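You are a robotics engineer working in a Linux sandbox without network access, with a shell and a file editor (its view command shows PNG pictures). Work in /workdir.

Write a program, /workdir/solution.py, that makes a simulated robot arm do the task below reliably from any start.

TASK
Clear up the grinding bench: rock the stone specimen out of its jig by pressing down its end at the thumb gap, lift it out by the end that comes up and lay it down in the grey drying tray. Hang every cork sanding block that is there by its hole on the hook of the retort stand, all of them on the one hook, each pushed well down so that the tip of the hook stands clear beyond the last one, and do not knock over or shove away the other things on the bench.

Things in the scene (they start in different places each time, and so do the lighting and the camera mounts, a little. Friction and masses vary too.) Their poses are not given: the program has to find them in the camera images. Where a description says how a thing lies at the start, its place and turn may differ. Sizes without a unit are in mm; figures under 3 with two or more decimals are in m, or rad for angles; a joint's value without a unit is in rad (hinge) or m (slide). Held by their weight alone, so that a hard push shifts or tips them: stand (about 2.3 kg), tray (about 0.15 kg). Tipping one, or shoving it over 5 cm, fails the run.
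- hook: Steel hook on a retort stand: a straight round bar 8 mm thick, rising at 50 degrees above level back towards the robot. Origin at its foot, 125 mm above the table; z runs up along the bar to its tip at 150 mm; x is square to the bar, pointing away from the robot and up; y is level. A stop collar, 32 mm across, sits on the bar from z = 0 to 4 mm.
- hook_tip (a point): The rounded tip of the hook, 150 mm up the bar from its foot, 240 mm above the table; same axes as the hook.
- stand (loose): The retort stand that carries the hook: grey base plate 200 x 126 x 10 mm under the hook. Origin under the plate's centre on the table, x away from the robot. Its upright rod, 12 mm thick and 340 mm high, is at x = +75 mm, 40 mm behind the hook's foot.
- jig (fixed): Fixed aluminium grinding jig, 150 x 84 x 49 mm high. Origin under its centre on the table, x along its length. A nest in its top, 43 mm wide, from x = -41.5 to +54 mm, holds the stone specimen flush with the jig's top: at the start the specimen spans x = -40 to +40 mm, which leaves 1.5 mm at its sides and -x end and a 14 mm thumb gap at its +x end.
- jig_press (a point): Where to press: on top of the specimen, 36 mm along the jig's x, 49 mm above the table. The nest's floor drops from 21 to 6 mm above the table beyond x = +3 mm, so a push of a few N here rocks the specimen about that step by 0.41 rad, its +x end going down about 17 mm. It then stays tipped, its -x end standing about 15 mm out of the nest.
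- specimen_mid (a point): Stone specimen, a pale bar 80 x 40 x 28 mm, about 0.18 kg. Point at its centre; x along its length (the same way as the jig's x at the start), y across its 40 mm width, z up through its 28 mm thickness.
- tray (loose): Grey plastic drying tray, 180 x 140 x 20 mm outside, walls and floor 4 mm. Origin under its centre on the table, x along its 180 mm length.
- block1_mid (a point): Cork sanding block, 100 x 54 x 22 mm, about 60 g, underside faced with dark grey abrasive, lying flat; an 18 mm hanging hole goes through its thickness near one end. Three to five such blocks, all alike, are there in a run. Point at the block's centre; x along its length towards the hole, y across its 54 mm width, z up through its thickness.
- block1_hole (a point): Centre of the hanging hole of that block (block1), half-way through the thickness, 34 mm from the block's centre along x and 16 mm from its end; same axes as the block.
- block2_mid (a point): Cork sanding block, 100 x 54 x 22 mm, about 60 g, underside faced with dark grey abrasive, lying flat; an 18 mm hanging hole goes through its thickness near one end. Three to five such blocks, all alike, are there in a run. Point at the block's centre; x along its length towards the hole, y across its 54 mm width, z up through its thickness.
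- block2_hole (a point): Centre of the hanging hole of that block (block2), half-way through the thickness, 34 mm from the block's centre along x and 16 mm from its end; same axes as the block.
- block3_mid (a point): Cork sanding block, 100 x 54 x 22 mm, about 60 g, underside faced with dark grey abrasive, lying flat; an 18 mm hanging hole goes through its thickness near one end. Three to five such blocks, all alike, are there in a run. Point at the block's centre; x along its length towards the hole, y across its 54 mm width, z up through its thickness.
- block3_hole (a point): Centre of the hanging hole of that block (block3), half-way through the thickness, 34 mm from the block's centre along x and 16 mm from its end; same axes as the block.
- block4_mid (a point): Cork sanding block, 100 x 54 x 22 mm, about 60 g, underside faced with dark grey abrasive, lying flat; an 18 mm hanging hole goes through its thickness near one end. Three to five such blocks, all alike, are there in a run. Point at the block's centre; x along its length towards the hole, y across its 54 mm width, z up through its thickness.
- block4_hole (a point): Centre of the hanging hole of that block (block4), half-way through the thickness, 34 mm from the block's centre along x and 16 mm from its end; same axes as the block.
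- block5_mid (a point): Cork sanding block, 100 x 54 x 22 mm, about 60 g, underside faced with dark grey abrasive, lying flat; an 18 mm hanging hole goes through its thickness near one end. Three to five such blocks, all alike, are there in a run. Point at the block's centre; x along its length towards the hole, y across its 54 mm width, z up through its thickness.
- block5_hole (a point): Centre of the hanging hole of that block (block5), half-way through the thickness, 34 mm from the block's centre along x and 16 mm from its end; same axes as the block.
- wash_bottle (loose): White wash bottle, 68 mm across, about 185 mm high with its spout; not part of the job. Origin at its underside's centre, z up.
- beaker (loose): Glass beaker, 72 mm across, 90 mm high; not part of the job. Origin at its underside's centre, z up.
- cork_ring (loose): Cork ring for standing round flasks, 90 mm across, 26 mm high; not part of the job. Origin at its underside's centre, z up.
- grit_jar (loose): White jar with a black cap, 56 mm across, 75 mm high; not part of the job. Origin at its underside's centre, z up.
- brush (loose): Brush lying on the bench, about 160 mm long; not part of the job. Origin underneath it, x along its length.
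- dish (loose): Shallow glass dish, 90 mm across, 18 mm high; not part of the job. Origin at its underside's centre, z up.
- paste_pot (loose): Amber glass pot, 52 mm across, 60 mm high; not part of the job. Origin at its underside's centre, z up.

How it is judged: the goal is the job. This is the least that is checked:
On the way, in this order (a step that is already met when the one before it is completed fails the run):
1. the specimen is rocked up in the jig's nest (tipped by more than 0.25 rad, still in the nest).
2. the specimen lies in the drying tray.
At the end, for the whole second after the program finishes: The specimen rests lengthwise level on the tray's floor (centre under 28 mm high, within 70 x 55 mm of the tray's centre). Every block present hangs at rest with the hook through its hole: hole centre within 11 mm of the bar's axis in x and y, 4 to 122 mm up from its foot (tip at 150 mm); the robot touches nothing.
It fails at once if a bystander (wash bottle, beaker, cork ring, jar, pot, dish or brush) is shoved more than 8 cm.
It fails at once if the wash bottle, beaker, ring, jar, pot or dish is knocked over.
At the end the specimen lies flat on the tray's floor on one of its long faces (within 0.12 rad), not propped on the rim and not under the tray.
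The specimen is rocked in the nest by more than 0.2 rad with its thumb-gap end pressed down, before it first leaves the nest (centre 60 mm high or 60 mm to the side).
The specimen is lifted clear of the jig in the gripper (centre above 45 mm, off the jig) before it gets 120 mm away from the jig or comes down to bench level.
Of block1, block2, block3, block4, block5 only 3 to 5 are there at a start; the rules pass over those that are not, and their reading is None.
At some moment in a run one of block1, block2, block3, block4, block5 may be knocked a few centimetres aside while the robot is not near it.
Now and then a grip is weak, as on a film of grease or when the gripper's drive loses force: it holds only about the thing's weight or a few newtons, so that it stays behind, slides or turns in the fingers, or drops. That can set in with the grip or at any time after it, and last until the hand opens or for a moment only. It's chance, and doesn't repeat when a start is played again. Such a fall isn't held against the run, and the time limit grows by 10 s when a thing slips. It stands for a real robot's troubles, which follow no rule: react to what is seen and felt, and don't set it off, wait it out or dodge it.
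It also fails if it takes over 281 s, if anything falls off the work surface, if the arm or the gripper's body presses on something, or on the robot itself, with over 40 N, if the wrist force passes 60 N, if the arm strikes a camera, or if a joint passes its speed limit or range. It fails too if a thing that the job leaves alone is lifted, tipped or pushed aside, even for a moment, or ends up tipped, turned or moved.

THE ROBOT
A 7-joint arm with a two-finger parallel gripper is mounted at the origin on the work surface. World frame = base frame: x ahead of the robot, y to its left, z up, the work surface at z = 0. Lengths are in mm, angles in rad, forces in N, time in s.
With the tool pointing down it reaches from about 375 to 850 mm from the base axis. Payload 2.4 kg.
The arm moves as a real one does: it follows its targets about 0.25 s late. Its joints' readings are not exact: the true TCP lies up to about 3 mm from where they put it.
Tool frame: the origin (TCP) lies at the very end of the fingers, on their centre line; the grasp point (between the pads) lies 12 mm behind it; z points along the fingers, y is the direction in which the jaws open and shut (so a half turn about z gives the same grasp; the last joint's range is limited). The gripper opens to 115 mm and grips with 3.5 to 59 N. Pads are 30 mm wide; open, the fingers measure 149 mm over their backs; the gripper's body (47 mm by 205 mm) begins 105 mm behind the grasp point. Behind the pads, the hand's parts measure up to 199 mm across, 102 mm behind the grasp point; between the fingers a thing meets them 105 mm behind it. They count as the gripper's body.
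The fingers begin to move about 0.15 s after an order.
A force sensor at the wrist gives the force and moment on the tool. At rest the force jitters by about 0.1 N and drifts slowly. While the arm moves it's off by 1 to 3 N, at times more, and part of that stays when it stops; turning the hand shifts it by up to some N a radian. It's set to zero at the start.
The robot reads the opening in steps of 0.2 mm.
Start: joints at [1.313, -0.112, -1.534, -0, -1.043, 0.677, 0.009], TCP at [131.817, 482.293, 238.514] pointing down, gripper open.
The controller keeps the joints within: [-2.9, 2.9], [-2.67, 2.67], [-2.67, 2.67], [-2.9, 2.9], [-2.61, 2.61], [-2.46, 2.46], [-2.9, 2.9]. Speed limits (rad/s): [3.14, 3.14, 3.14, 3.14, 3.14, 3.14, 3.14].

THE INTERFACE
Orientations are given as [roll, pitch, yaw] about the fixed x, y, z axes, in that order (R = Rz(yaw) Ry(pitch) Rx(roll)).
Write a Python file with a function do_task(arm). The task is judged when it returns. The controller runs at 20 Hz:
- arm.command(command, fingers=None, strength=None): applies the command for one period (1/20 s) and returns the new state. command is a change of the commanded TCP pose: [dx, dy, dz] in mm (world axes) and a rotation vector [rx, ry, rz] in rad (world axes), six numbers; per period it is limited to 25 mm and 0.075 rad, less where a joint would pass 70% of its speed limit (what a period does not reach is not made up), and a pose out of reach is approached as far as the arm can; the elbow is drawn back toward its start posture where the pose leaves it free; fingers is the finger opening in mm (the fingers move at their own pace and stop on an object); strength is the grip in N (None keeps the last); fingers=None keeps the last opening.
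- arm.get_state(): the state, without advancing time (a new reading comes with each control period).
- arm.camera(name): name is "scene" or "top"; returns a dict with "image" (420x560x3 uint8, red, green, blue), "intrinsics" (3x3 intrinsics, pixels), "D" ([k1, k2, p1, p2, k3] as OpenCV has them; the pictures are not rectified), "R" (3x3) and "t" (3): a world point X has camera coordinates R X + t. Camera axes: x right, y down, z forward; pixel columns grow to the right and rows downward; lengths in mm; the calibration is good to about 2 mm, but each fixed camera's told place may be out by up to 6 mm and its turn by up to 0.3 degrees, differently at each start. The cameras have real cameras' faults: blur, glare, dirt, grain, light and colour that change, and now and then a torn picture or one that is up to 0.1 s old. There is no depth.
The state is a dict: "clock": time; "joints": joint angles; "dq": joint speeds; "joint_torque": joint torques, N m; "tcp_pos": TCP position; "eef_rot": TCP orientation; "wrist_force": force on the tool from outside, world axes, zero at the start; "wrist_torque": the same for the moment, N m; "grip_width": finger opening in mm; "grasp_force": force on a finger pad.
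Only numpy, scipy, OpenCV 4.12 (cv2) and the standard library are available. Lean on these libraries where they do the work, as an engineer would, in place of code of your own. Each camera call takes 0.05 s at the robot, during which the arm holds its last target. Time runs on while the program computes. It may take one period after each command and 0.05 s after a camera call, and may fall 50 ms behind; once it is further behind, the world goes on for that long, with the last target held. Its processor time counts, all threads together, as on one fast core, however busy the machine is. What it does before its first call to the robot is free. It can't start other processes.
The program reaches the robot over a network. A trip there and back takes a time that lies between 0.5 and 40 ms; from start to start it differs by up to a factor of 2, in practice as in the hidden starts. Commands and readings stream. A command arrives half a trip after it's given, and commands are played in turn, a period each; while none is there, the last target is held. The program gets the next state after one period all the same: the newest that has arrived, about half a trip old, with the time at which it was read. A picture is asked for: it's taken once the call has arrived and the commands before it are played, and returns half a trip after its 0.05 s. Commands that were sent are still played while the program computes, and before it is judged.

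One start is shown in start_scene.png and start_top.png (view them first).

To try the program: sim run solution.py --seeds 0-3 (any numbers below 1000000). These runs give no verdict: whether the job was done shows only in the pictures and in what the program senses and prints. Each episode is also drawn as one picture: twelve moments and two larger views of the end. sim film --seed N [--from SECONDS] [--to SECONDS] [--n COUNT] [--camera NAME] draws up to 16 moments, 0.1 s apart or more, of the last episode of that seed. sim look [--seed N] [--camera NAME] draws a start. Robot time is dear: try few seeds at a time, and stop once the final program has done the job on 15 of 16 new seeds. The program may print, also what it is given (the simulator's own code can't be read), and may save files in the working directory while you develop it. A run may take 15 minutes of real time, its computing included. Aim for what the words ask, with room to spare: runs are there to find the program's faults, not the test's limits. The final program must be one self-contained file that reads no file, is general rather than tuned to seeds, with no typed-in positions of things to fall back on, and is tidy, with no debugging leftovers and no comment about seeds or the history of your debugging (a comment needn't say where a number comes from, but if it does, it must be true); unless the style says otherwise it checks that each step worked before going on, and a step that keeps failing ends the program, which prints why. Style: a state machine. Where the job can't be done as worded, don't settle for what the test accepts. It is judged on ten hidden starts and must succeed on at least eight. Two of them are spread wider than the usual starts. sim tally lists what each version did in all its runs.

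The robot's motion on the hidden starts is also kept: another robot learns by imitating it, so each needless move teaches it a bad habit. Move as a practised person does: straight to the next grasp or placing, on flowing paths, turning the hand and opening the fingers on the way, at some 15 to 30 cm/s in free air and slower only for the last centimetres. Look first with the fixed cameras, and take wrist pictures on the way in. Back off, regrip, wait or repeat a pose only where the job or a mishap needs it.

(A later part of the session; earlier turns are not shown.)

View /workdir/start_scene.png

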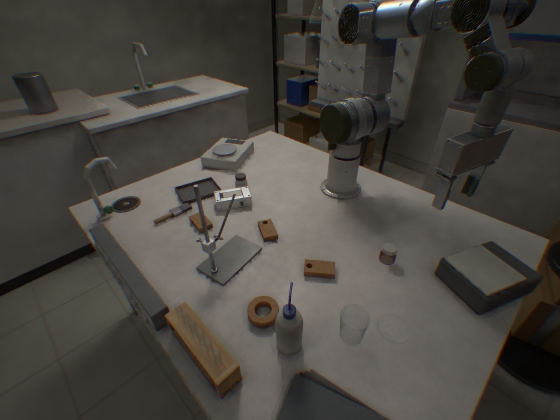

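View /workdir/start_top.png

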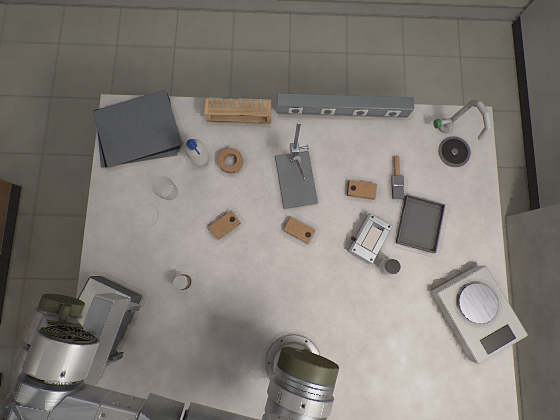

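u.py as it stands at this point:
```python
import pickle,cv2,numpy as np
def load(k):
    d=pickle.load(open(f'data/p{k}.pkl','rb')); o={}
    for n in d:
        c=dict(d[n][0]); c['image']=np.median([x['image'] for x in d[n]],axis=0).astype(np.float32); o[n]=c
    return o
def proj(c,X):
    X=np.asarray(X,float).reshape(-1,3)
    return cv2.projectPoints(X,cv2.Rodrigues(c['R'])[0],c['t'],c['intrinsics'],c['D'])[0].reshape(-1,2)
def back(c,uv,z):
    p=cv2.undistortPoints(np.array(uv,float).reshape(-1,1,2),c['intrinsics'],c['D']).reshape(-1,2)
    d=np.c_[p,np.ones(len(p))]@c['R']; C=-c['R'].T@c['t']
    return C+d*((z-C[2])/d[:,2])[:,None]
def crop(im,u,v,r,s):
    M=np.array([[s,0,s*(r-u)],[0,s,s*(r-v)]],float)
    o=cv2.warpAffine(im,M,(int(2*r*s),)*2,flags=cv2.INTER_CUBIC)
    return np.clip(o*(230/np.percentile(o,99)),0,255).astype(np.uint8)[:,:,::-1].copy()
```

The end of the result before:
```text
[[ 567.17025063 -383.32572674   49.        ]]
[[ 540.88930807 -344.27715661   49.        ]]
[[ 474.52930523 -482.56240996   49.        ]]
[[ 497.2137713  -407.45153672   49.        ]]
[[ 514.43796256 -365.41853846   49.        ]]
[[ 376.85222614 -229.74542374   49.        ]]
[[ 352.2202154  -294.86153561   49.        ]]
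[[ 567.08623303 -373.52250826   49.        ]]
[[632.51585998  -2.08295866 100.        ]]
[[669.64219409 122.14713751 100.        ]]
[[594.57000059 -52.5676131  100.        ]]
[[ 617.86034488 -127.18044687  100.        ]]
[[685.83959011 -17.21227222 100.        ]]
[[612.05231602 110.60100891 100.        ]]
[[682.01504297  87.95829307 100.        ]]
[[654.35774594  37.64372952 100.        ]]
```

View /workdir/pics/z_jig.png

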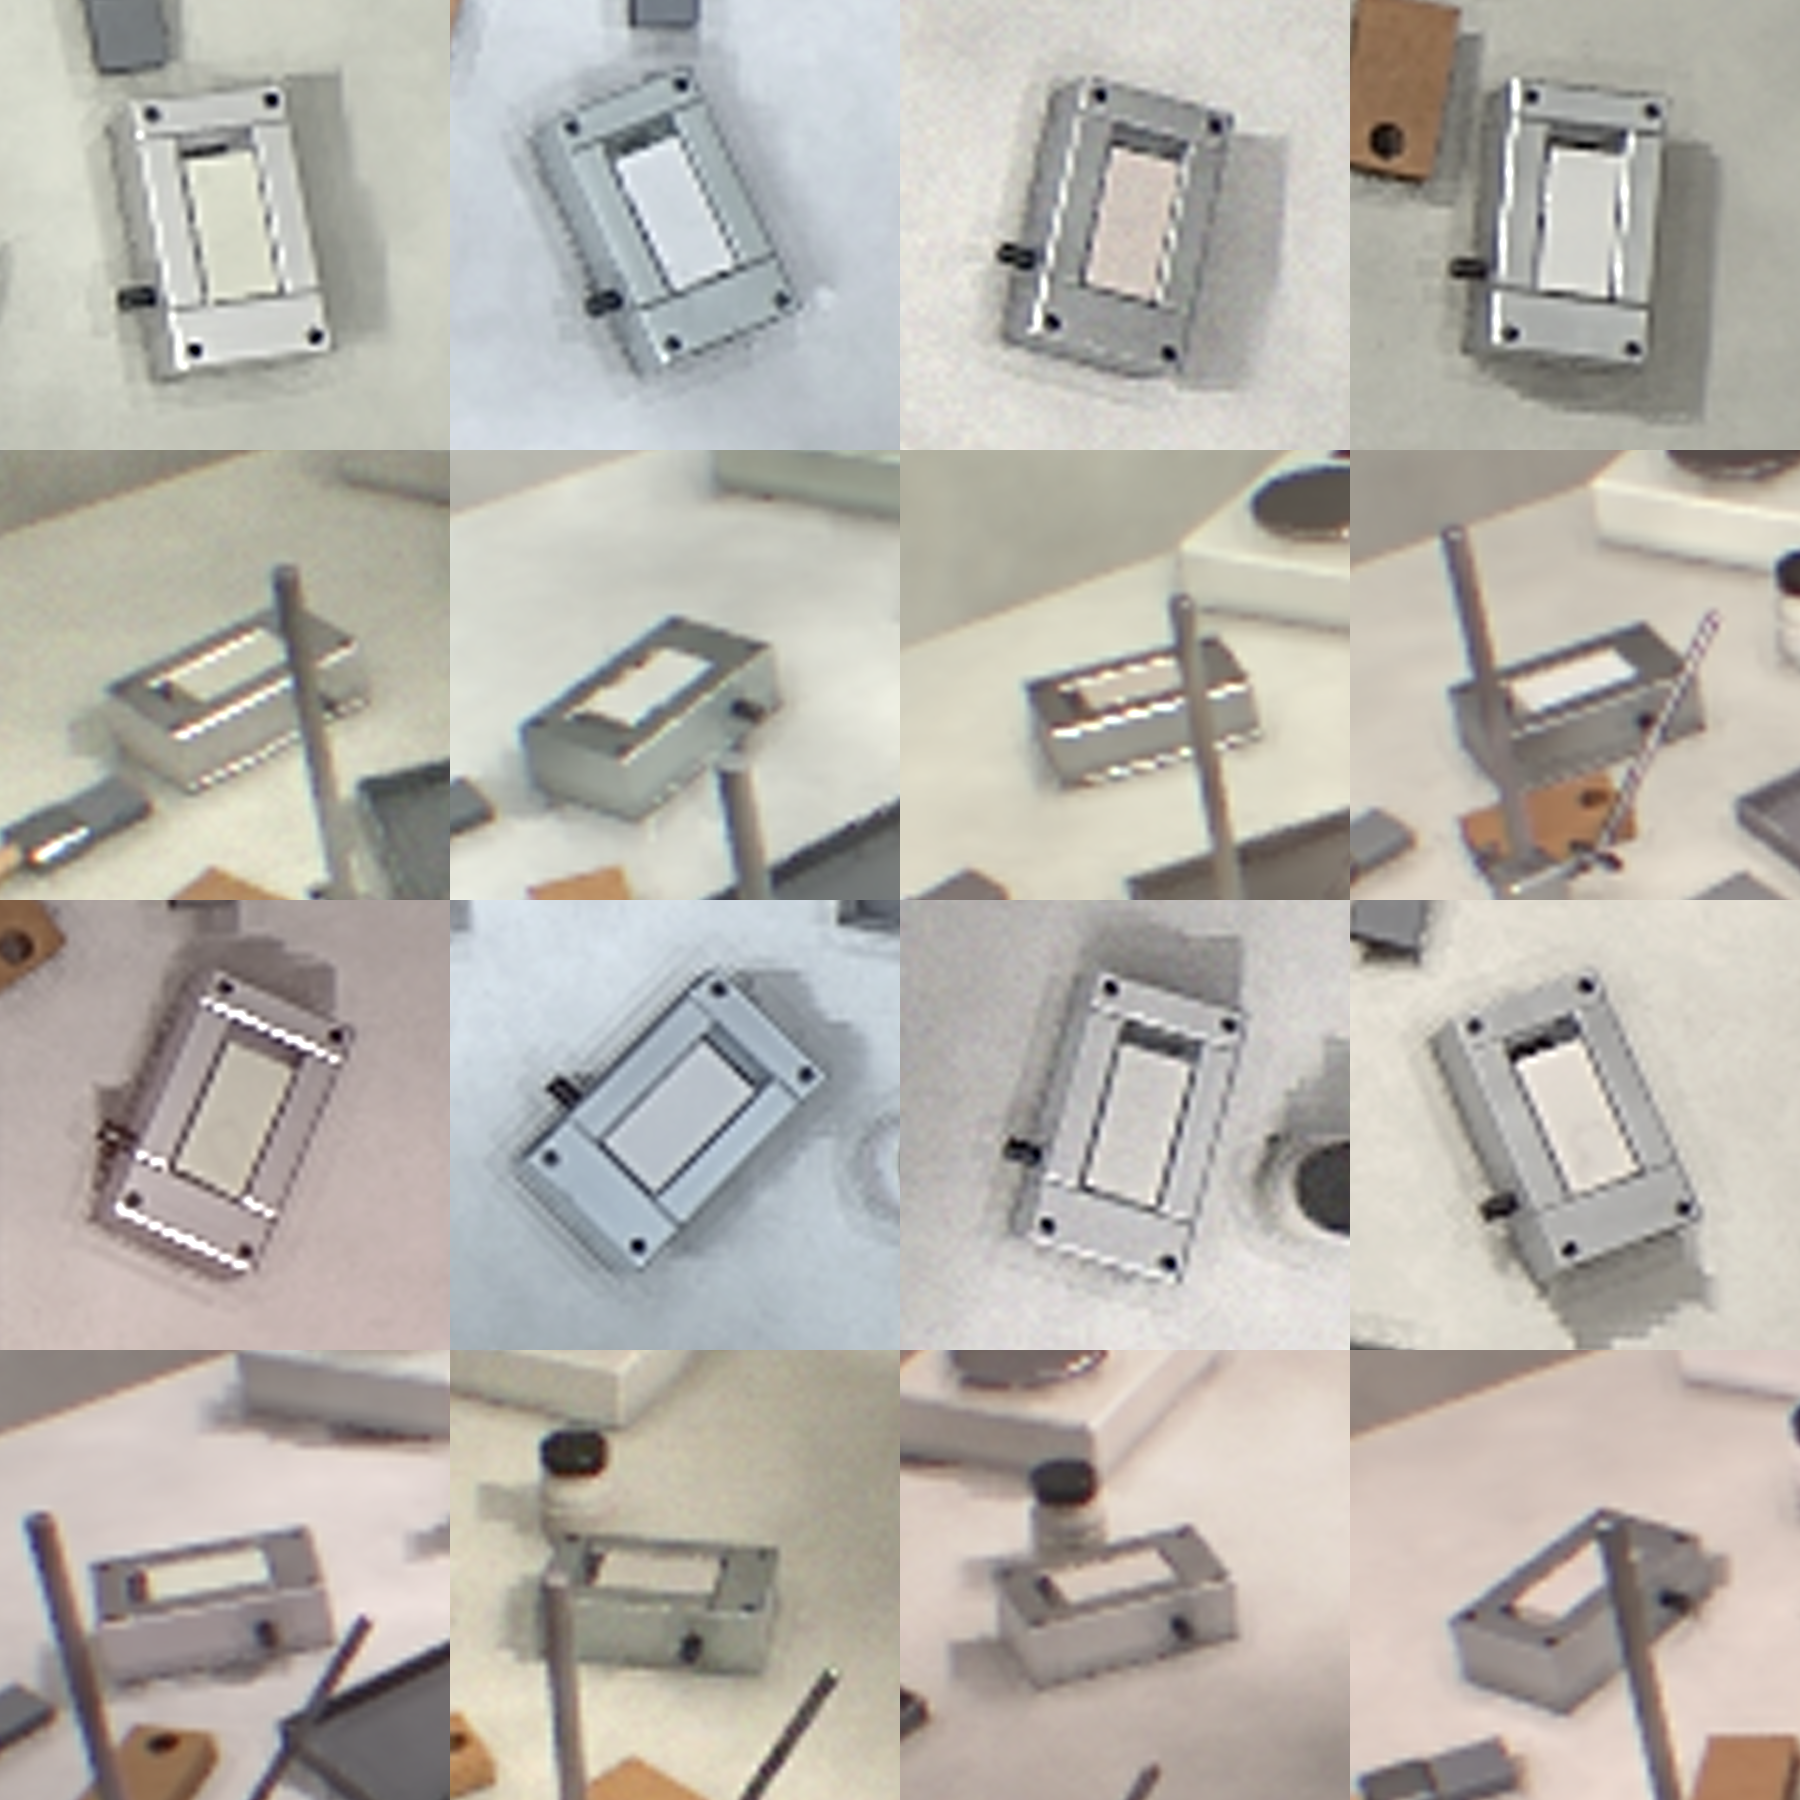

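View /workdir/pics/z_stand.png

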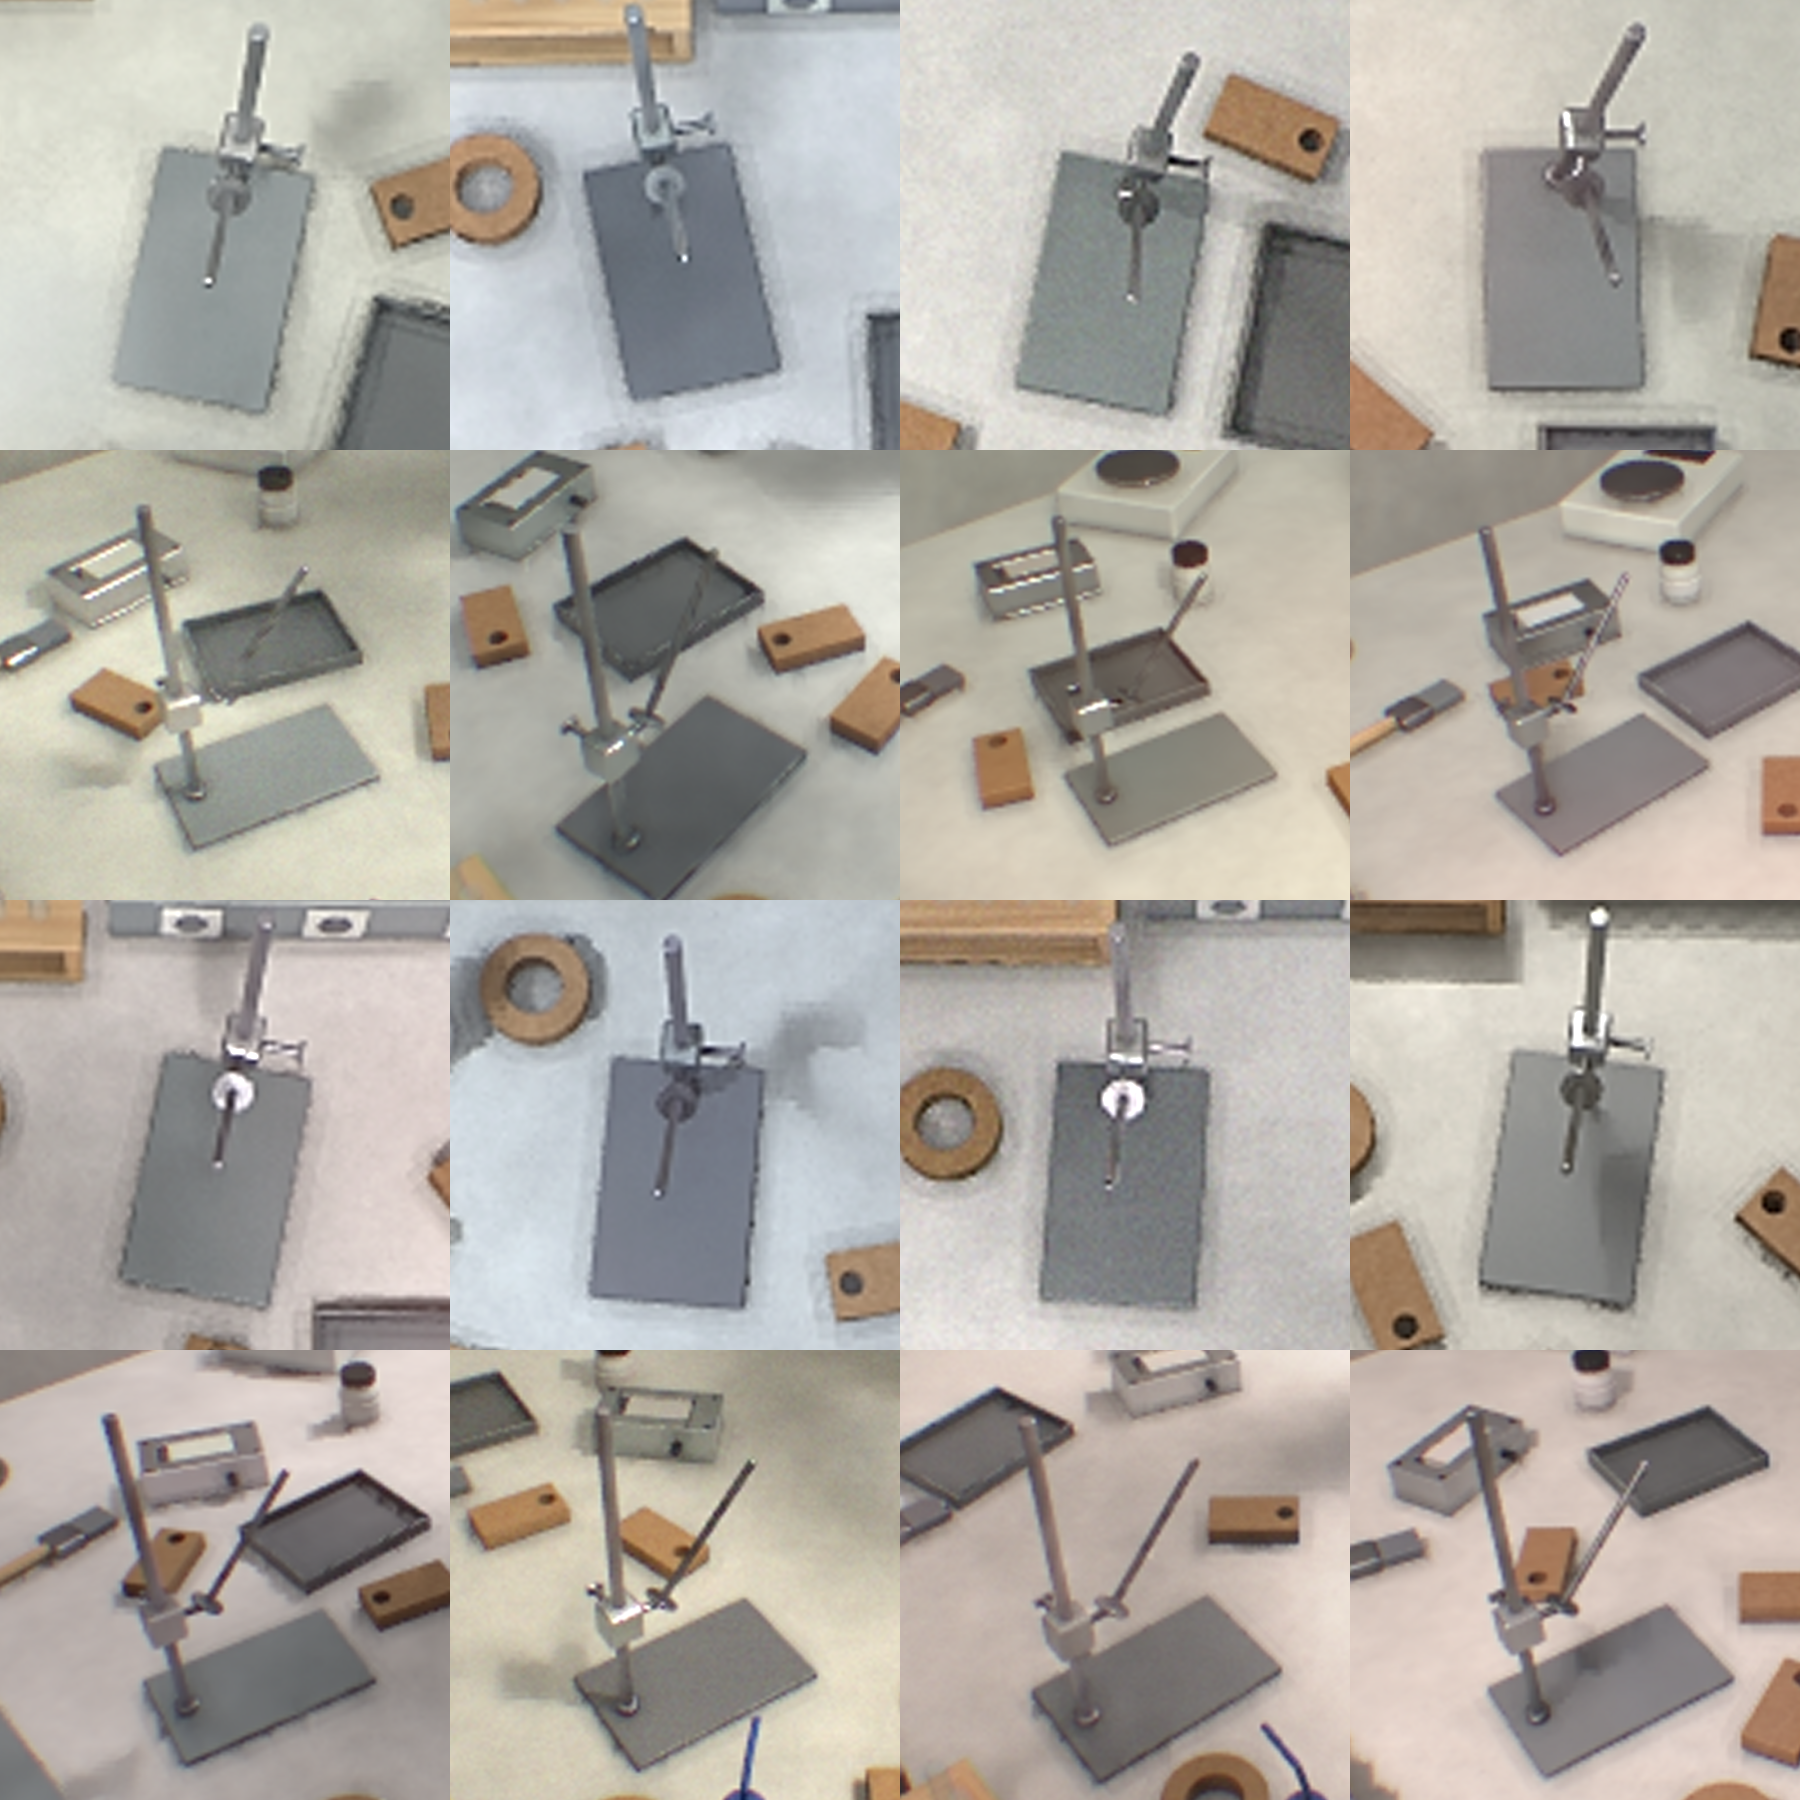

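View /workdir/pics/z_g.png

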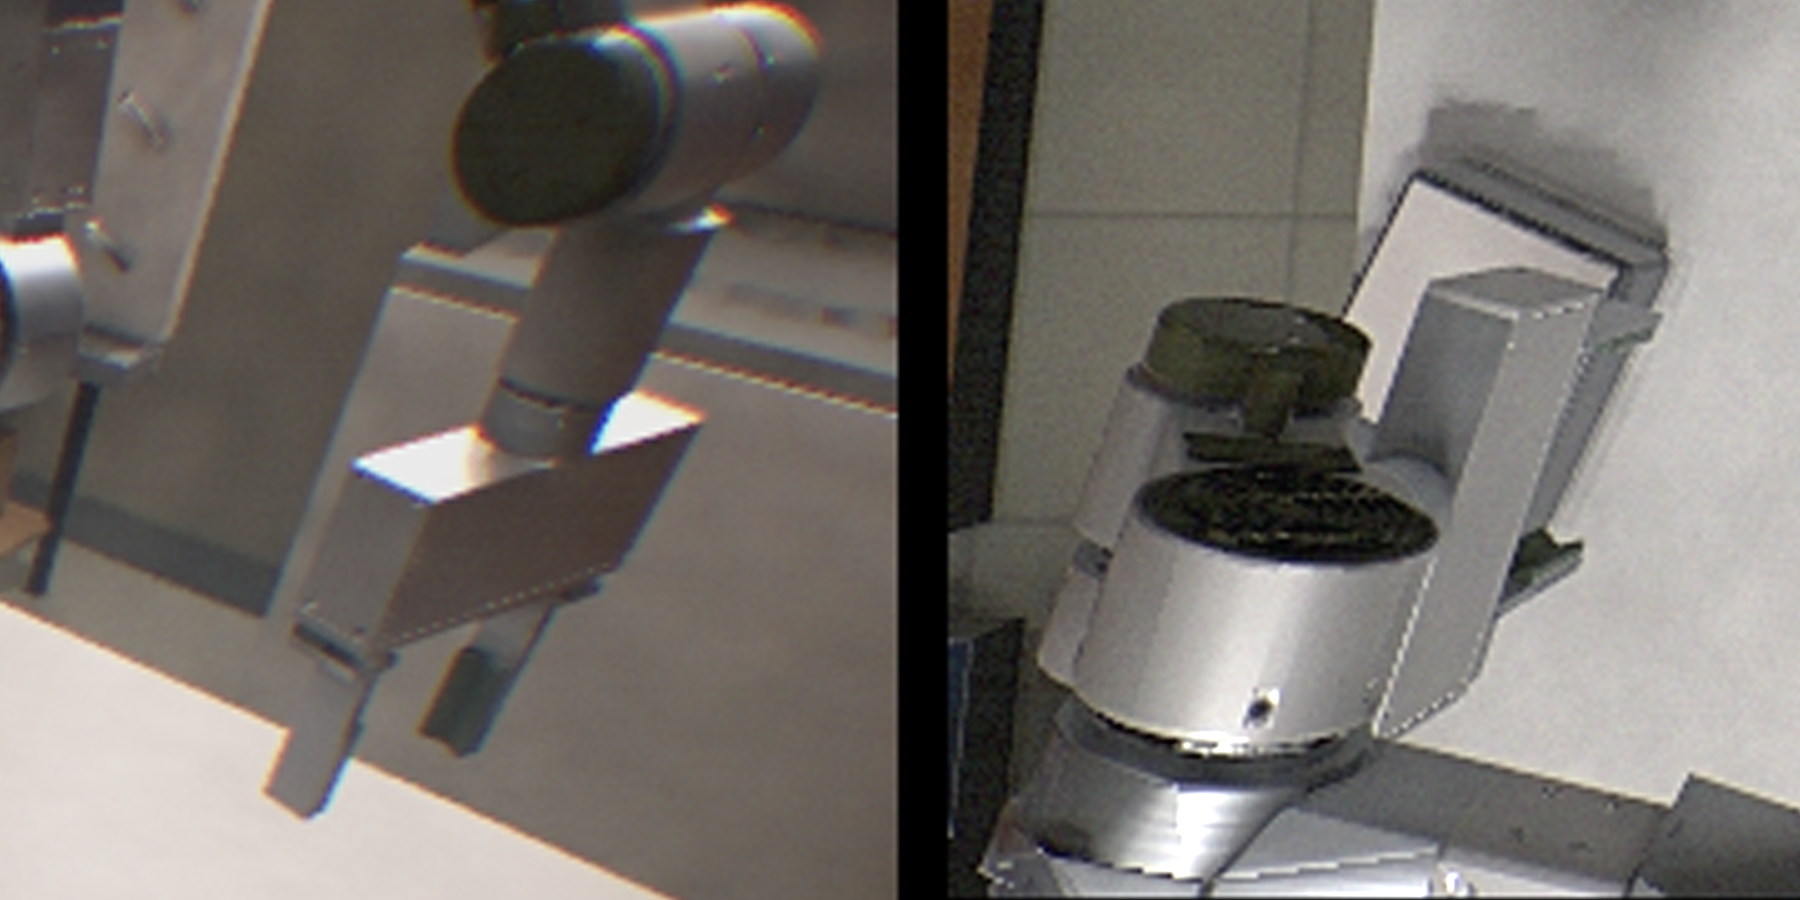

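```bash
cd /workdir; cat > probe2.py <<'E'
import numpy as np, cv2, pickle
from scipy.spatial.transform import Rotation as Ro
def do_task(arm):
    log=[]; pics=[]
    s=arm.get_state()
    P=np.array([131.817, 482.293, 238.514]); R=Ro.from_euler('xyz',[np.pi,0,-1.8374])
    def step(p,r,f=None):
        nonlocal P,R
        s=arm.command(np.r_[p-P,(r*R.inv()).as_rotvec()],f); P,R=p,r
        log.append(dict(s,P=P.copy(),R=R.as_rotvec())); return s
    def go(p,r,T,f=None,hold=20):
        p0,r0=P.copy(),R; p=np.array(p,float); w=(r*r0.inv()).as_rotvec(); n=int(T*20)
        for i in range(1,n+1):
            u=i/n; u=u**3*(10-15*u+6*u*u)
            step(p0+(p-p0)*u,Ro.from_rotvec(w*u)*r0,f)
        for i in range(hold): s=step(P,R,f)
        pics.append((s,[arm.camera(n) for n in('top','scene')*3]))
        print(np.round(s['tcp_pos']-P,2),np.round((Ro.from_euler('xyz',s['eef_rot'])*R.inv()).as_rotvec(),4),np.round(s['joints'],2),np.round(s['wrist_force'],2),np.round(s['wrist_torque'],3),s['grip_width'],s['grasp_force'])
    D=lambda yaw,tilt=0,roll=0: Ro.from_euler('z',yaw)*Ro.from_euler('y',-tilt)*Ro.from_euler('x',roll)*Ro.from_euler('xyz',[np.pi,0,np.pi])
    go(P,R,0.1)
    go([620,400,430],D(0.7),2.5,0)
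    go([620,400,430],D(2.3),1.8,40)
    go([420,250,120],D(1.0),2.5,70)
    go([400,0,300],D(0,0.7),2.5,54)
    go([400,-50,300],D(0.4,1.1),1.5)
    go([520,-350,150],D(0.3,-0.3),3,0)
    go([520,-350,130],D(0.3,0),1,0)
    go([400,-250,150],D(-1.5,0.2,0.4),2.5,60)
    pickle.dump((log,pics),open('data/motion.pkl','wb'))
E
sim run probe2.py --seeds 6
```

```text
seed 6: ran (31.41 s)
  peaks (forces smoothed over 0.04 s; joint_speed as a share of its limit): {'wrist_N': 1.15, 'joint_speed': 0.69}
  printed:
    [-2.23 -5.75 -8.74] [-0.0178  0.0062  0.    ] [ 1.31 -0.11 -1.54  0.   -1.05  0.68  0.01] [-0.27 -0.16 -0.13] [-0.014  0.007  0.016] 115.37 0.0
    [0.03 0.06 0.04] [ 0.0001 -0.0001 -0.0001] [ 0.58  0.7  -0.34  0.   -0.53  1.56 -0.12] [ 1.26 -1.14 -0.41] [-0.068 -0.024 -0.039] 0.49799999999999994 0.0
    [ 0.    0.   -0.01] [ 0.      0.     -0.0453] [ 0.58  0.69 -0.37  0.   -0.5   1.58 -1.68] [-3.04 -0.3  -0.  ] [-0.039  0.115  0.009] 40.006 0.0
    [-0.38 -0.34 -0.51] [-0.0006  0.0005 -0.0452] [ 0.55 -0.12 -1.78 -0.   -0.91  0.57 -0.41] [ 0.63 -0.66 -0.  ] [-0.028 -0.01  -0.005] 70.052 0.0
    [-0.07  0.01 -0.23] [ 0.0292 -0.0007 -0.0346] [ 0.06 -1.3  -2.26 -0.04 -1.34  0.14  0.09] [ 1.68 -3.41  2.15] [ 0.005  0.67  -0.17 ] 53.949999999999996 0.0
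    [ -7.99  16.4  -10.31] [ 0.0278  0.1595 -0.1367] [-1.68 -1.25 -2.46  1.06 -1.84  0.27 -1.39] [ 1.18 -2.68  2.77] [-0.222  0.881 -0.128] 53.949999999999996 0.0
    [ -7.96  16.72 -11.47] [-0.1543  0.0968 -0.1089] [-0.33  0.56 -1.08 -0.32 -0.9   0.92 -0.53] [ 0.78 -3.13 -1.32] [ 0.034 -0.489 -0.045] 0.49799999999999994 0.0
    [ -7.77  16.27 -10.37] [-0.1191  0.1054 -0.1399] [-0.46  0.29 -1.37 -0.15 -0.87  0.66 -0.61] [ 1.49 -2.79 -0.4 ] [ 0.007 -0.166 -0.08 ] 0.49799999999999994 0.0
    [ -8.39  16.69 -10.51] [ 0.1755  0.0781 -0.0905] [-0.74 -0.55 -2.11  0.21 -1.07  0.26  0.81] [-1.53 -5.95 -0.36] [-0.116  0.438 -0.261] 59.926 0.0
seed 6 drawn, picture: /workdir/pics/film_17_6.png
1 run
```

```bash
cd /workdir; cat > a.py <<'E'
from u import *
from scipy.spatial.transform import Rotation as Ro
from scipy.optimize import least_squares
np.set_printoptions(suppress=True,precision=3,linewidth=200)
log,pics=pickle.load(open('data/motion.pkl','rb'))
for s in log[:110:3]: print(round(s['clock'],2),s['P'],s['tcp_pos']-s['P'],s['wrist_force'],s['grip_width'])
# product of exponentials
ax=np.array([[0,0,1],[0,1,0],[0,-1,0],[0,0,1],[0,-1,0],[0,1,0],[0,0,1.]])
Q=np.array([s['joints'] for s in log[::5]]);X=np.array([s['tcp_pos'] for s in log[::5]]);E=Ro.from_euler('xyz',[s['eef_rot'] for s in log[::5]])
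import itertools
for s4,s7,h in itertools.product((1,-1),(1,-1),(0,np.pi)):
    a=ax.copy();a[3]*=s4;a[6]*=s7
    R=Ro.identity(len(Q));Rs=[]
    for j in range(7): R=R*Ro.from_rotvec(Q[:,j:j+1]*a[j]);Rs.append(R.as_matrix())
    e=(R*Ro.from_euler('z',h)*E.inv()).magnitude().max(); print(s4,s7,h,e)
    if e<0.02:
        A=np.concatenate(Rs,axis=2).reshape(-1,21); x=np.linalg.lstsq(A,X.ravel(),rcond=1e-6)[0]; print(x.reshape(7,3),np.abs(A@x-X.ravel()).max())
ims=[]
for s,cs in pics[1:3]+pics[3:5]+pics[6:8]:
  for n in (0,1):
    c=cs[n]; im=np.median([x['image'] for x in cs[n::2]],0).astype(np.float32)
    R=Ro.from_euler('xyz',s['eef_rot']); uv=proj(c,s['tcp_pos']-R.apply([0,0,40]))[0]
    r=np.linalg.norm(c['R']@s['tcp_pos']+c['t']); r=int(140/r*c['intrinsics'][0,0]); sc=225/r
    o=crop(im,*uv,r,sc); w=s['grip_width']/2
    for p in proj(c,s['tcp_pos']+R.apply([[a,b,0] for a in(-15,15) for b in(-w-17,-w,w,w+17)])): cv2.circle(o,tuple(((p-uv+r)*sc).astype(int)),2,(0,0,255),-1)
    ims.append(cv2.resize(o,(450,450)))
cv2.imwrite('pics/a.png',np.vstack([np.hstack(ims[i:i+4]) for i in(0,4,8)]))
E
python3 a.py
```

View /workdir/pics/a.png

View /workdir/pics/film_17_6.png

```text
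0.04 [131.817 482.293 238.514] [-2.393 -6.301 -9.436] [-0.393 -0.367 -1.   ] 115.37
0.19 [131.817 482.293 238.514] [-2.19  -5.652 -8.577] [-0.427  0.208  0.077] 115.37
0.34 [131.817 482.293 238.514] [-2.14  -5.483 -8.383] [0.115 0.091 0.189] 115.37
0.49 [131.817 482.293 238.514] [-2.254 -5.828 -8.851] [-0.403 -0.208 -0.701] 115.37
0.64 [131.817 482.293 238.514] [-2.322 -6.031 -9.095] [-0.293 -0.148 -0.832] 115.37
0.79 [131.817 482.293 238.514] [-2.268 -5.871 -8.879] [-0.42  -0.382 -0.082] 115.37
0.94 [131.817 482.293 238.514] [-2.211 -5.71  -8.668] [-0.109  0.213 -0.476] 115.37
1.09 [131.817 482.293 238.514] [-2.234 -5.755 -8.743] [-0.27  -0.162 -0.128] 115.37
1.65 [132.779 482.131 238.891] [-3.21  -5.662 -9.196] [-0.231 -0.079 -0.187] 115.37
1.8 [138.807 481.115 241.256] [ -9.252  -4.674 -11.589] [-0.37  -0.138 -0.562] 103.916
1.95 [153.154 478.696 246.883] [-20.044   0.035 -12.829] [-0.625  0.202 -1.006] 85.49
2.1 [177.341 474.619 256.37 ] [-33.853   4.25  -14.912] [-1.176  0.263 -0.564] 66.898
2.25 [211.43  468.873 269.742] [-48.901   8.467 -17.021] [-0.951 -0.456 -0.049] 48.306000000000004
2.4 [254.301 461.646 286.557] [-64.194  11.207 -23.42 ] [-0.731  0.535 -2.167] 29.714000000000002
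2.55 [303.921 453.281 306.021] [-77.405  14.003 -28.492] [-0.26  -0.754  0.728] 11.122
2.7 [357.621 444.229 327.084] [-86.934  16.119 -32.111] [-0.179  0.728 -0.76 ] 0.664
2.85 [412.366 435.001 348.557] [-91.717  17.383 -33.899] [-0.549 -0.427 -0.391] 0.49799999999999994
3.0 [465.031 426.123 369.215] [-91.221  17.597 -33.728] [-0.022 -0.836 -1.082] 0.49799999999999994
3.15 [512.673 418.092 387.902] [-85.419  16.686 -31.704] [0.877 1.8   0.575] 0.49799999999999994
3.3 [552.803 411.327 403.642] [-74.814  14.713 -28.1  ] [ 0.79  -0.561 -0.186] 0.49799999999999994
3.45 [583.663 406.125 415.747] [-60.362  11.739 -23.325] [ 1.327 -0.318  1.284] 0.49799999999999994
3.6 [604.496 402.614 423.919] [-43.942   8.39  -17.996] [ 1.541 -1.272  0.133] 0.49799999999999994
3.75 [615.821 400.704 428.361] [-27.459   4.908 -12.74 ] [ 1.555 -1.824 -0.284] 0.49799999999999994
3.9 [619.706 400.05  429.885] [-13.366   1.859  -8.245] [ 1.56  -0.886 -0.241] 0.49799999999999994
4.05 [620. 400. 430.] [-4.331 -0.123 -5.037] [ 1.414 -1.333 -0.288] 0.49799999999999994
4.2 [620. 400. 430.] [-1.418 -0.211 -1.952] [ 1.6   -1.006 -0.356] 0.49799999999999994
4.35 [620. 400. 430.] [-0.475  0.276  0.276] [ 1.061 -0.894 -0.267] 0.49799999999999994
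4.5 [620. 400. 430.] [0.467 0.715 1.151] [ 1.116 -1.447  0.133] 0.49799999999999994
4.65 [620. 400. 430.] [ 0.317  0.476 -2.567] [ 1.112 -1.224 -0.744] 0.49799999999999994
4.8 [620. 400. 430.] [ 0.235  0.262 -0.955] [ 1.462 -1.384  0.049] 0.49799999999999994
4.95 [620. 400. 430.] [0.077 0.105 0.185] [ 1.084 -1.144 -0.364] 0.49799999999999994
5.52 [620. 400. 430.] [-0.001  0.001 -0.022] [ 1.151 -1.195 -0.259] 0.49799999999999994
5.67 [620. 400. 430.] [ 0.005  0.01  -0.026] [ 0.992 -1.266 -0.173] 6.308
5.82 [620. 400. 430.] [-0.001  0.005 -0.005] [ 0.591 -1.174 -0.145] 24.07
5.97 [620. 400. 430.] [-0.008  0.004  0.013] [ 1.106 -0.75  -0.204] 38.678
6.12 [620. 400. 430.] [-0.016  0.003  0.009] [ 0.181 -1.193  0.03 ] 40.006
6.27 [620. 400. 430.] [-0.012 -0.002  0.003] [ 0.316 -0.242  0.711] 40.006
1 1 0 8.268156125511032e-16
[[  0.      4.14  322.19 ]
 [ -0.      4.14  324.06 ]
 [ -0.      4.14  228.71 ]
 [ -0.     -5.607 228.71 ]
 [ -0.     -5.607 133.78 ]
 [ -0.     -5.607 184.69 ]
 [ -0.     -0.    184.69 ]] 4.234834705130197e-12
1 1 3.141592653589793 3.141592653589793
1 -1 0 3.111896637980035
1 -1 3.141592653589793 3.13495300639559
-1 1 0 2.147411326340813
-1 1 3.141592653589793 3.141592250784972
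-1 -1 0 3.111932257508542
-1 -1 3.141592653589793 3.130228232949633
```

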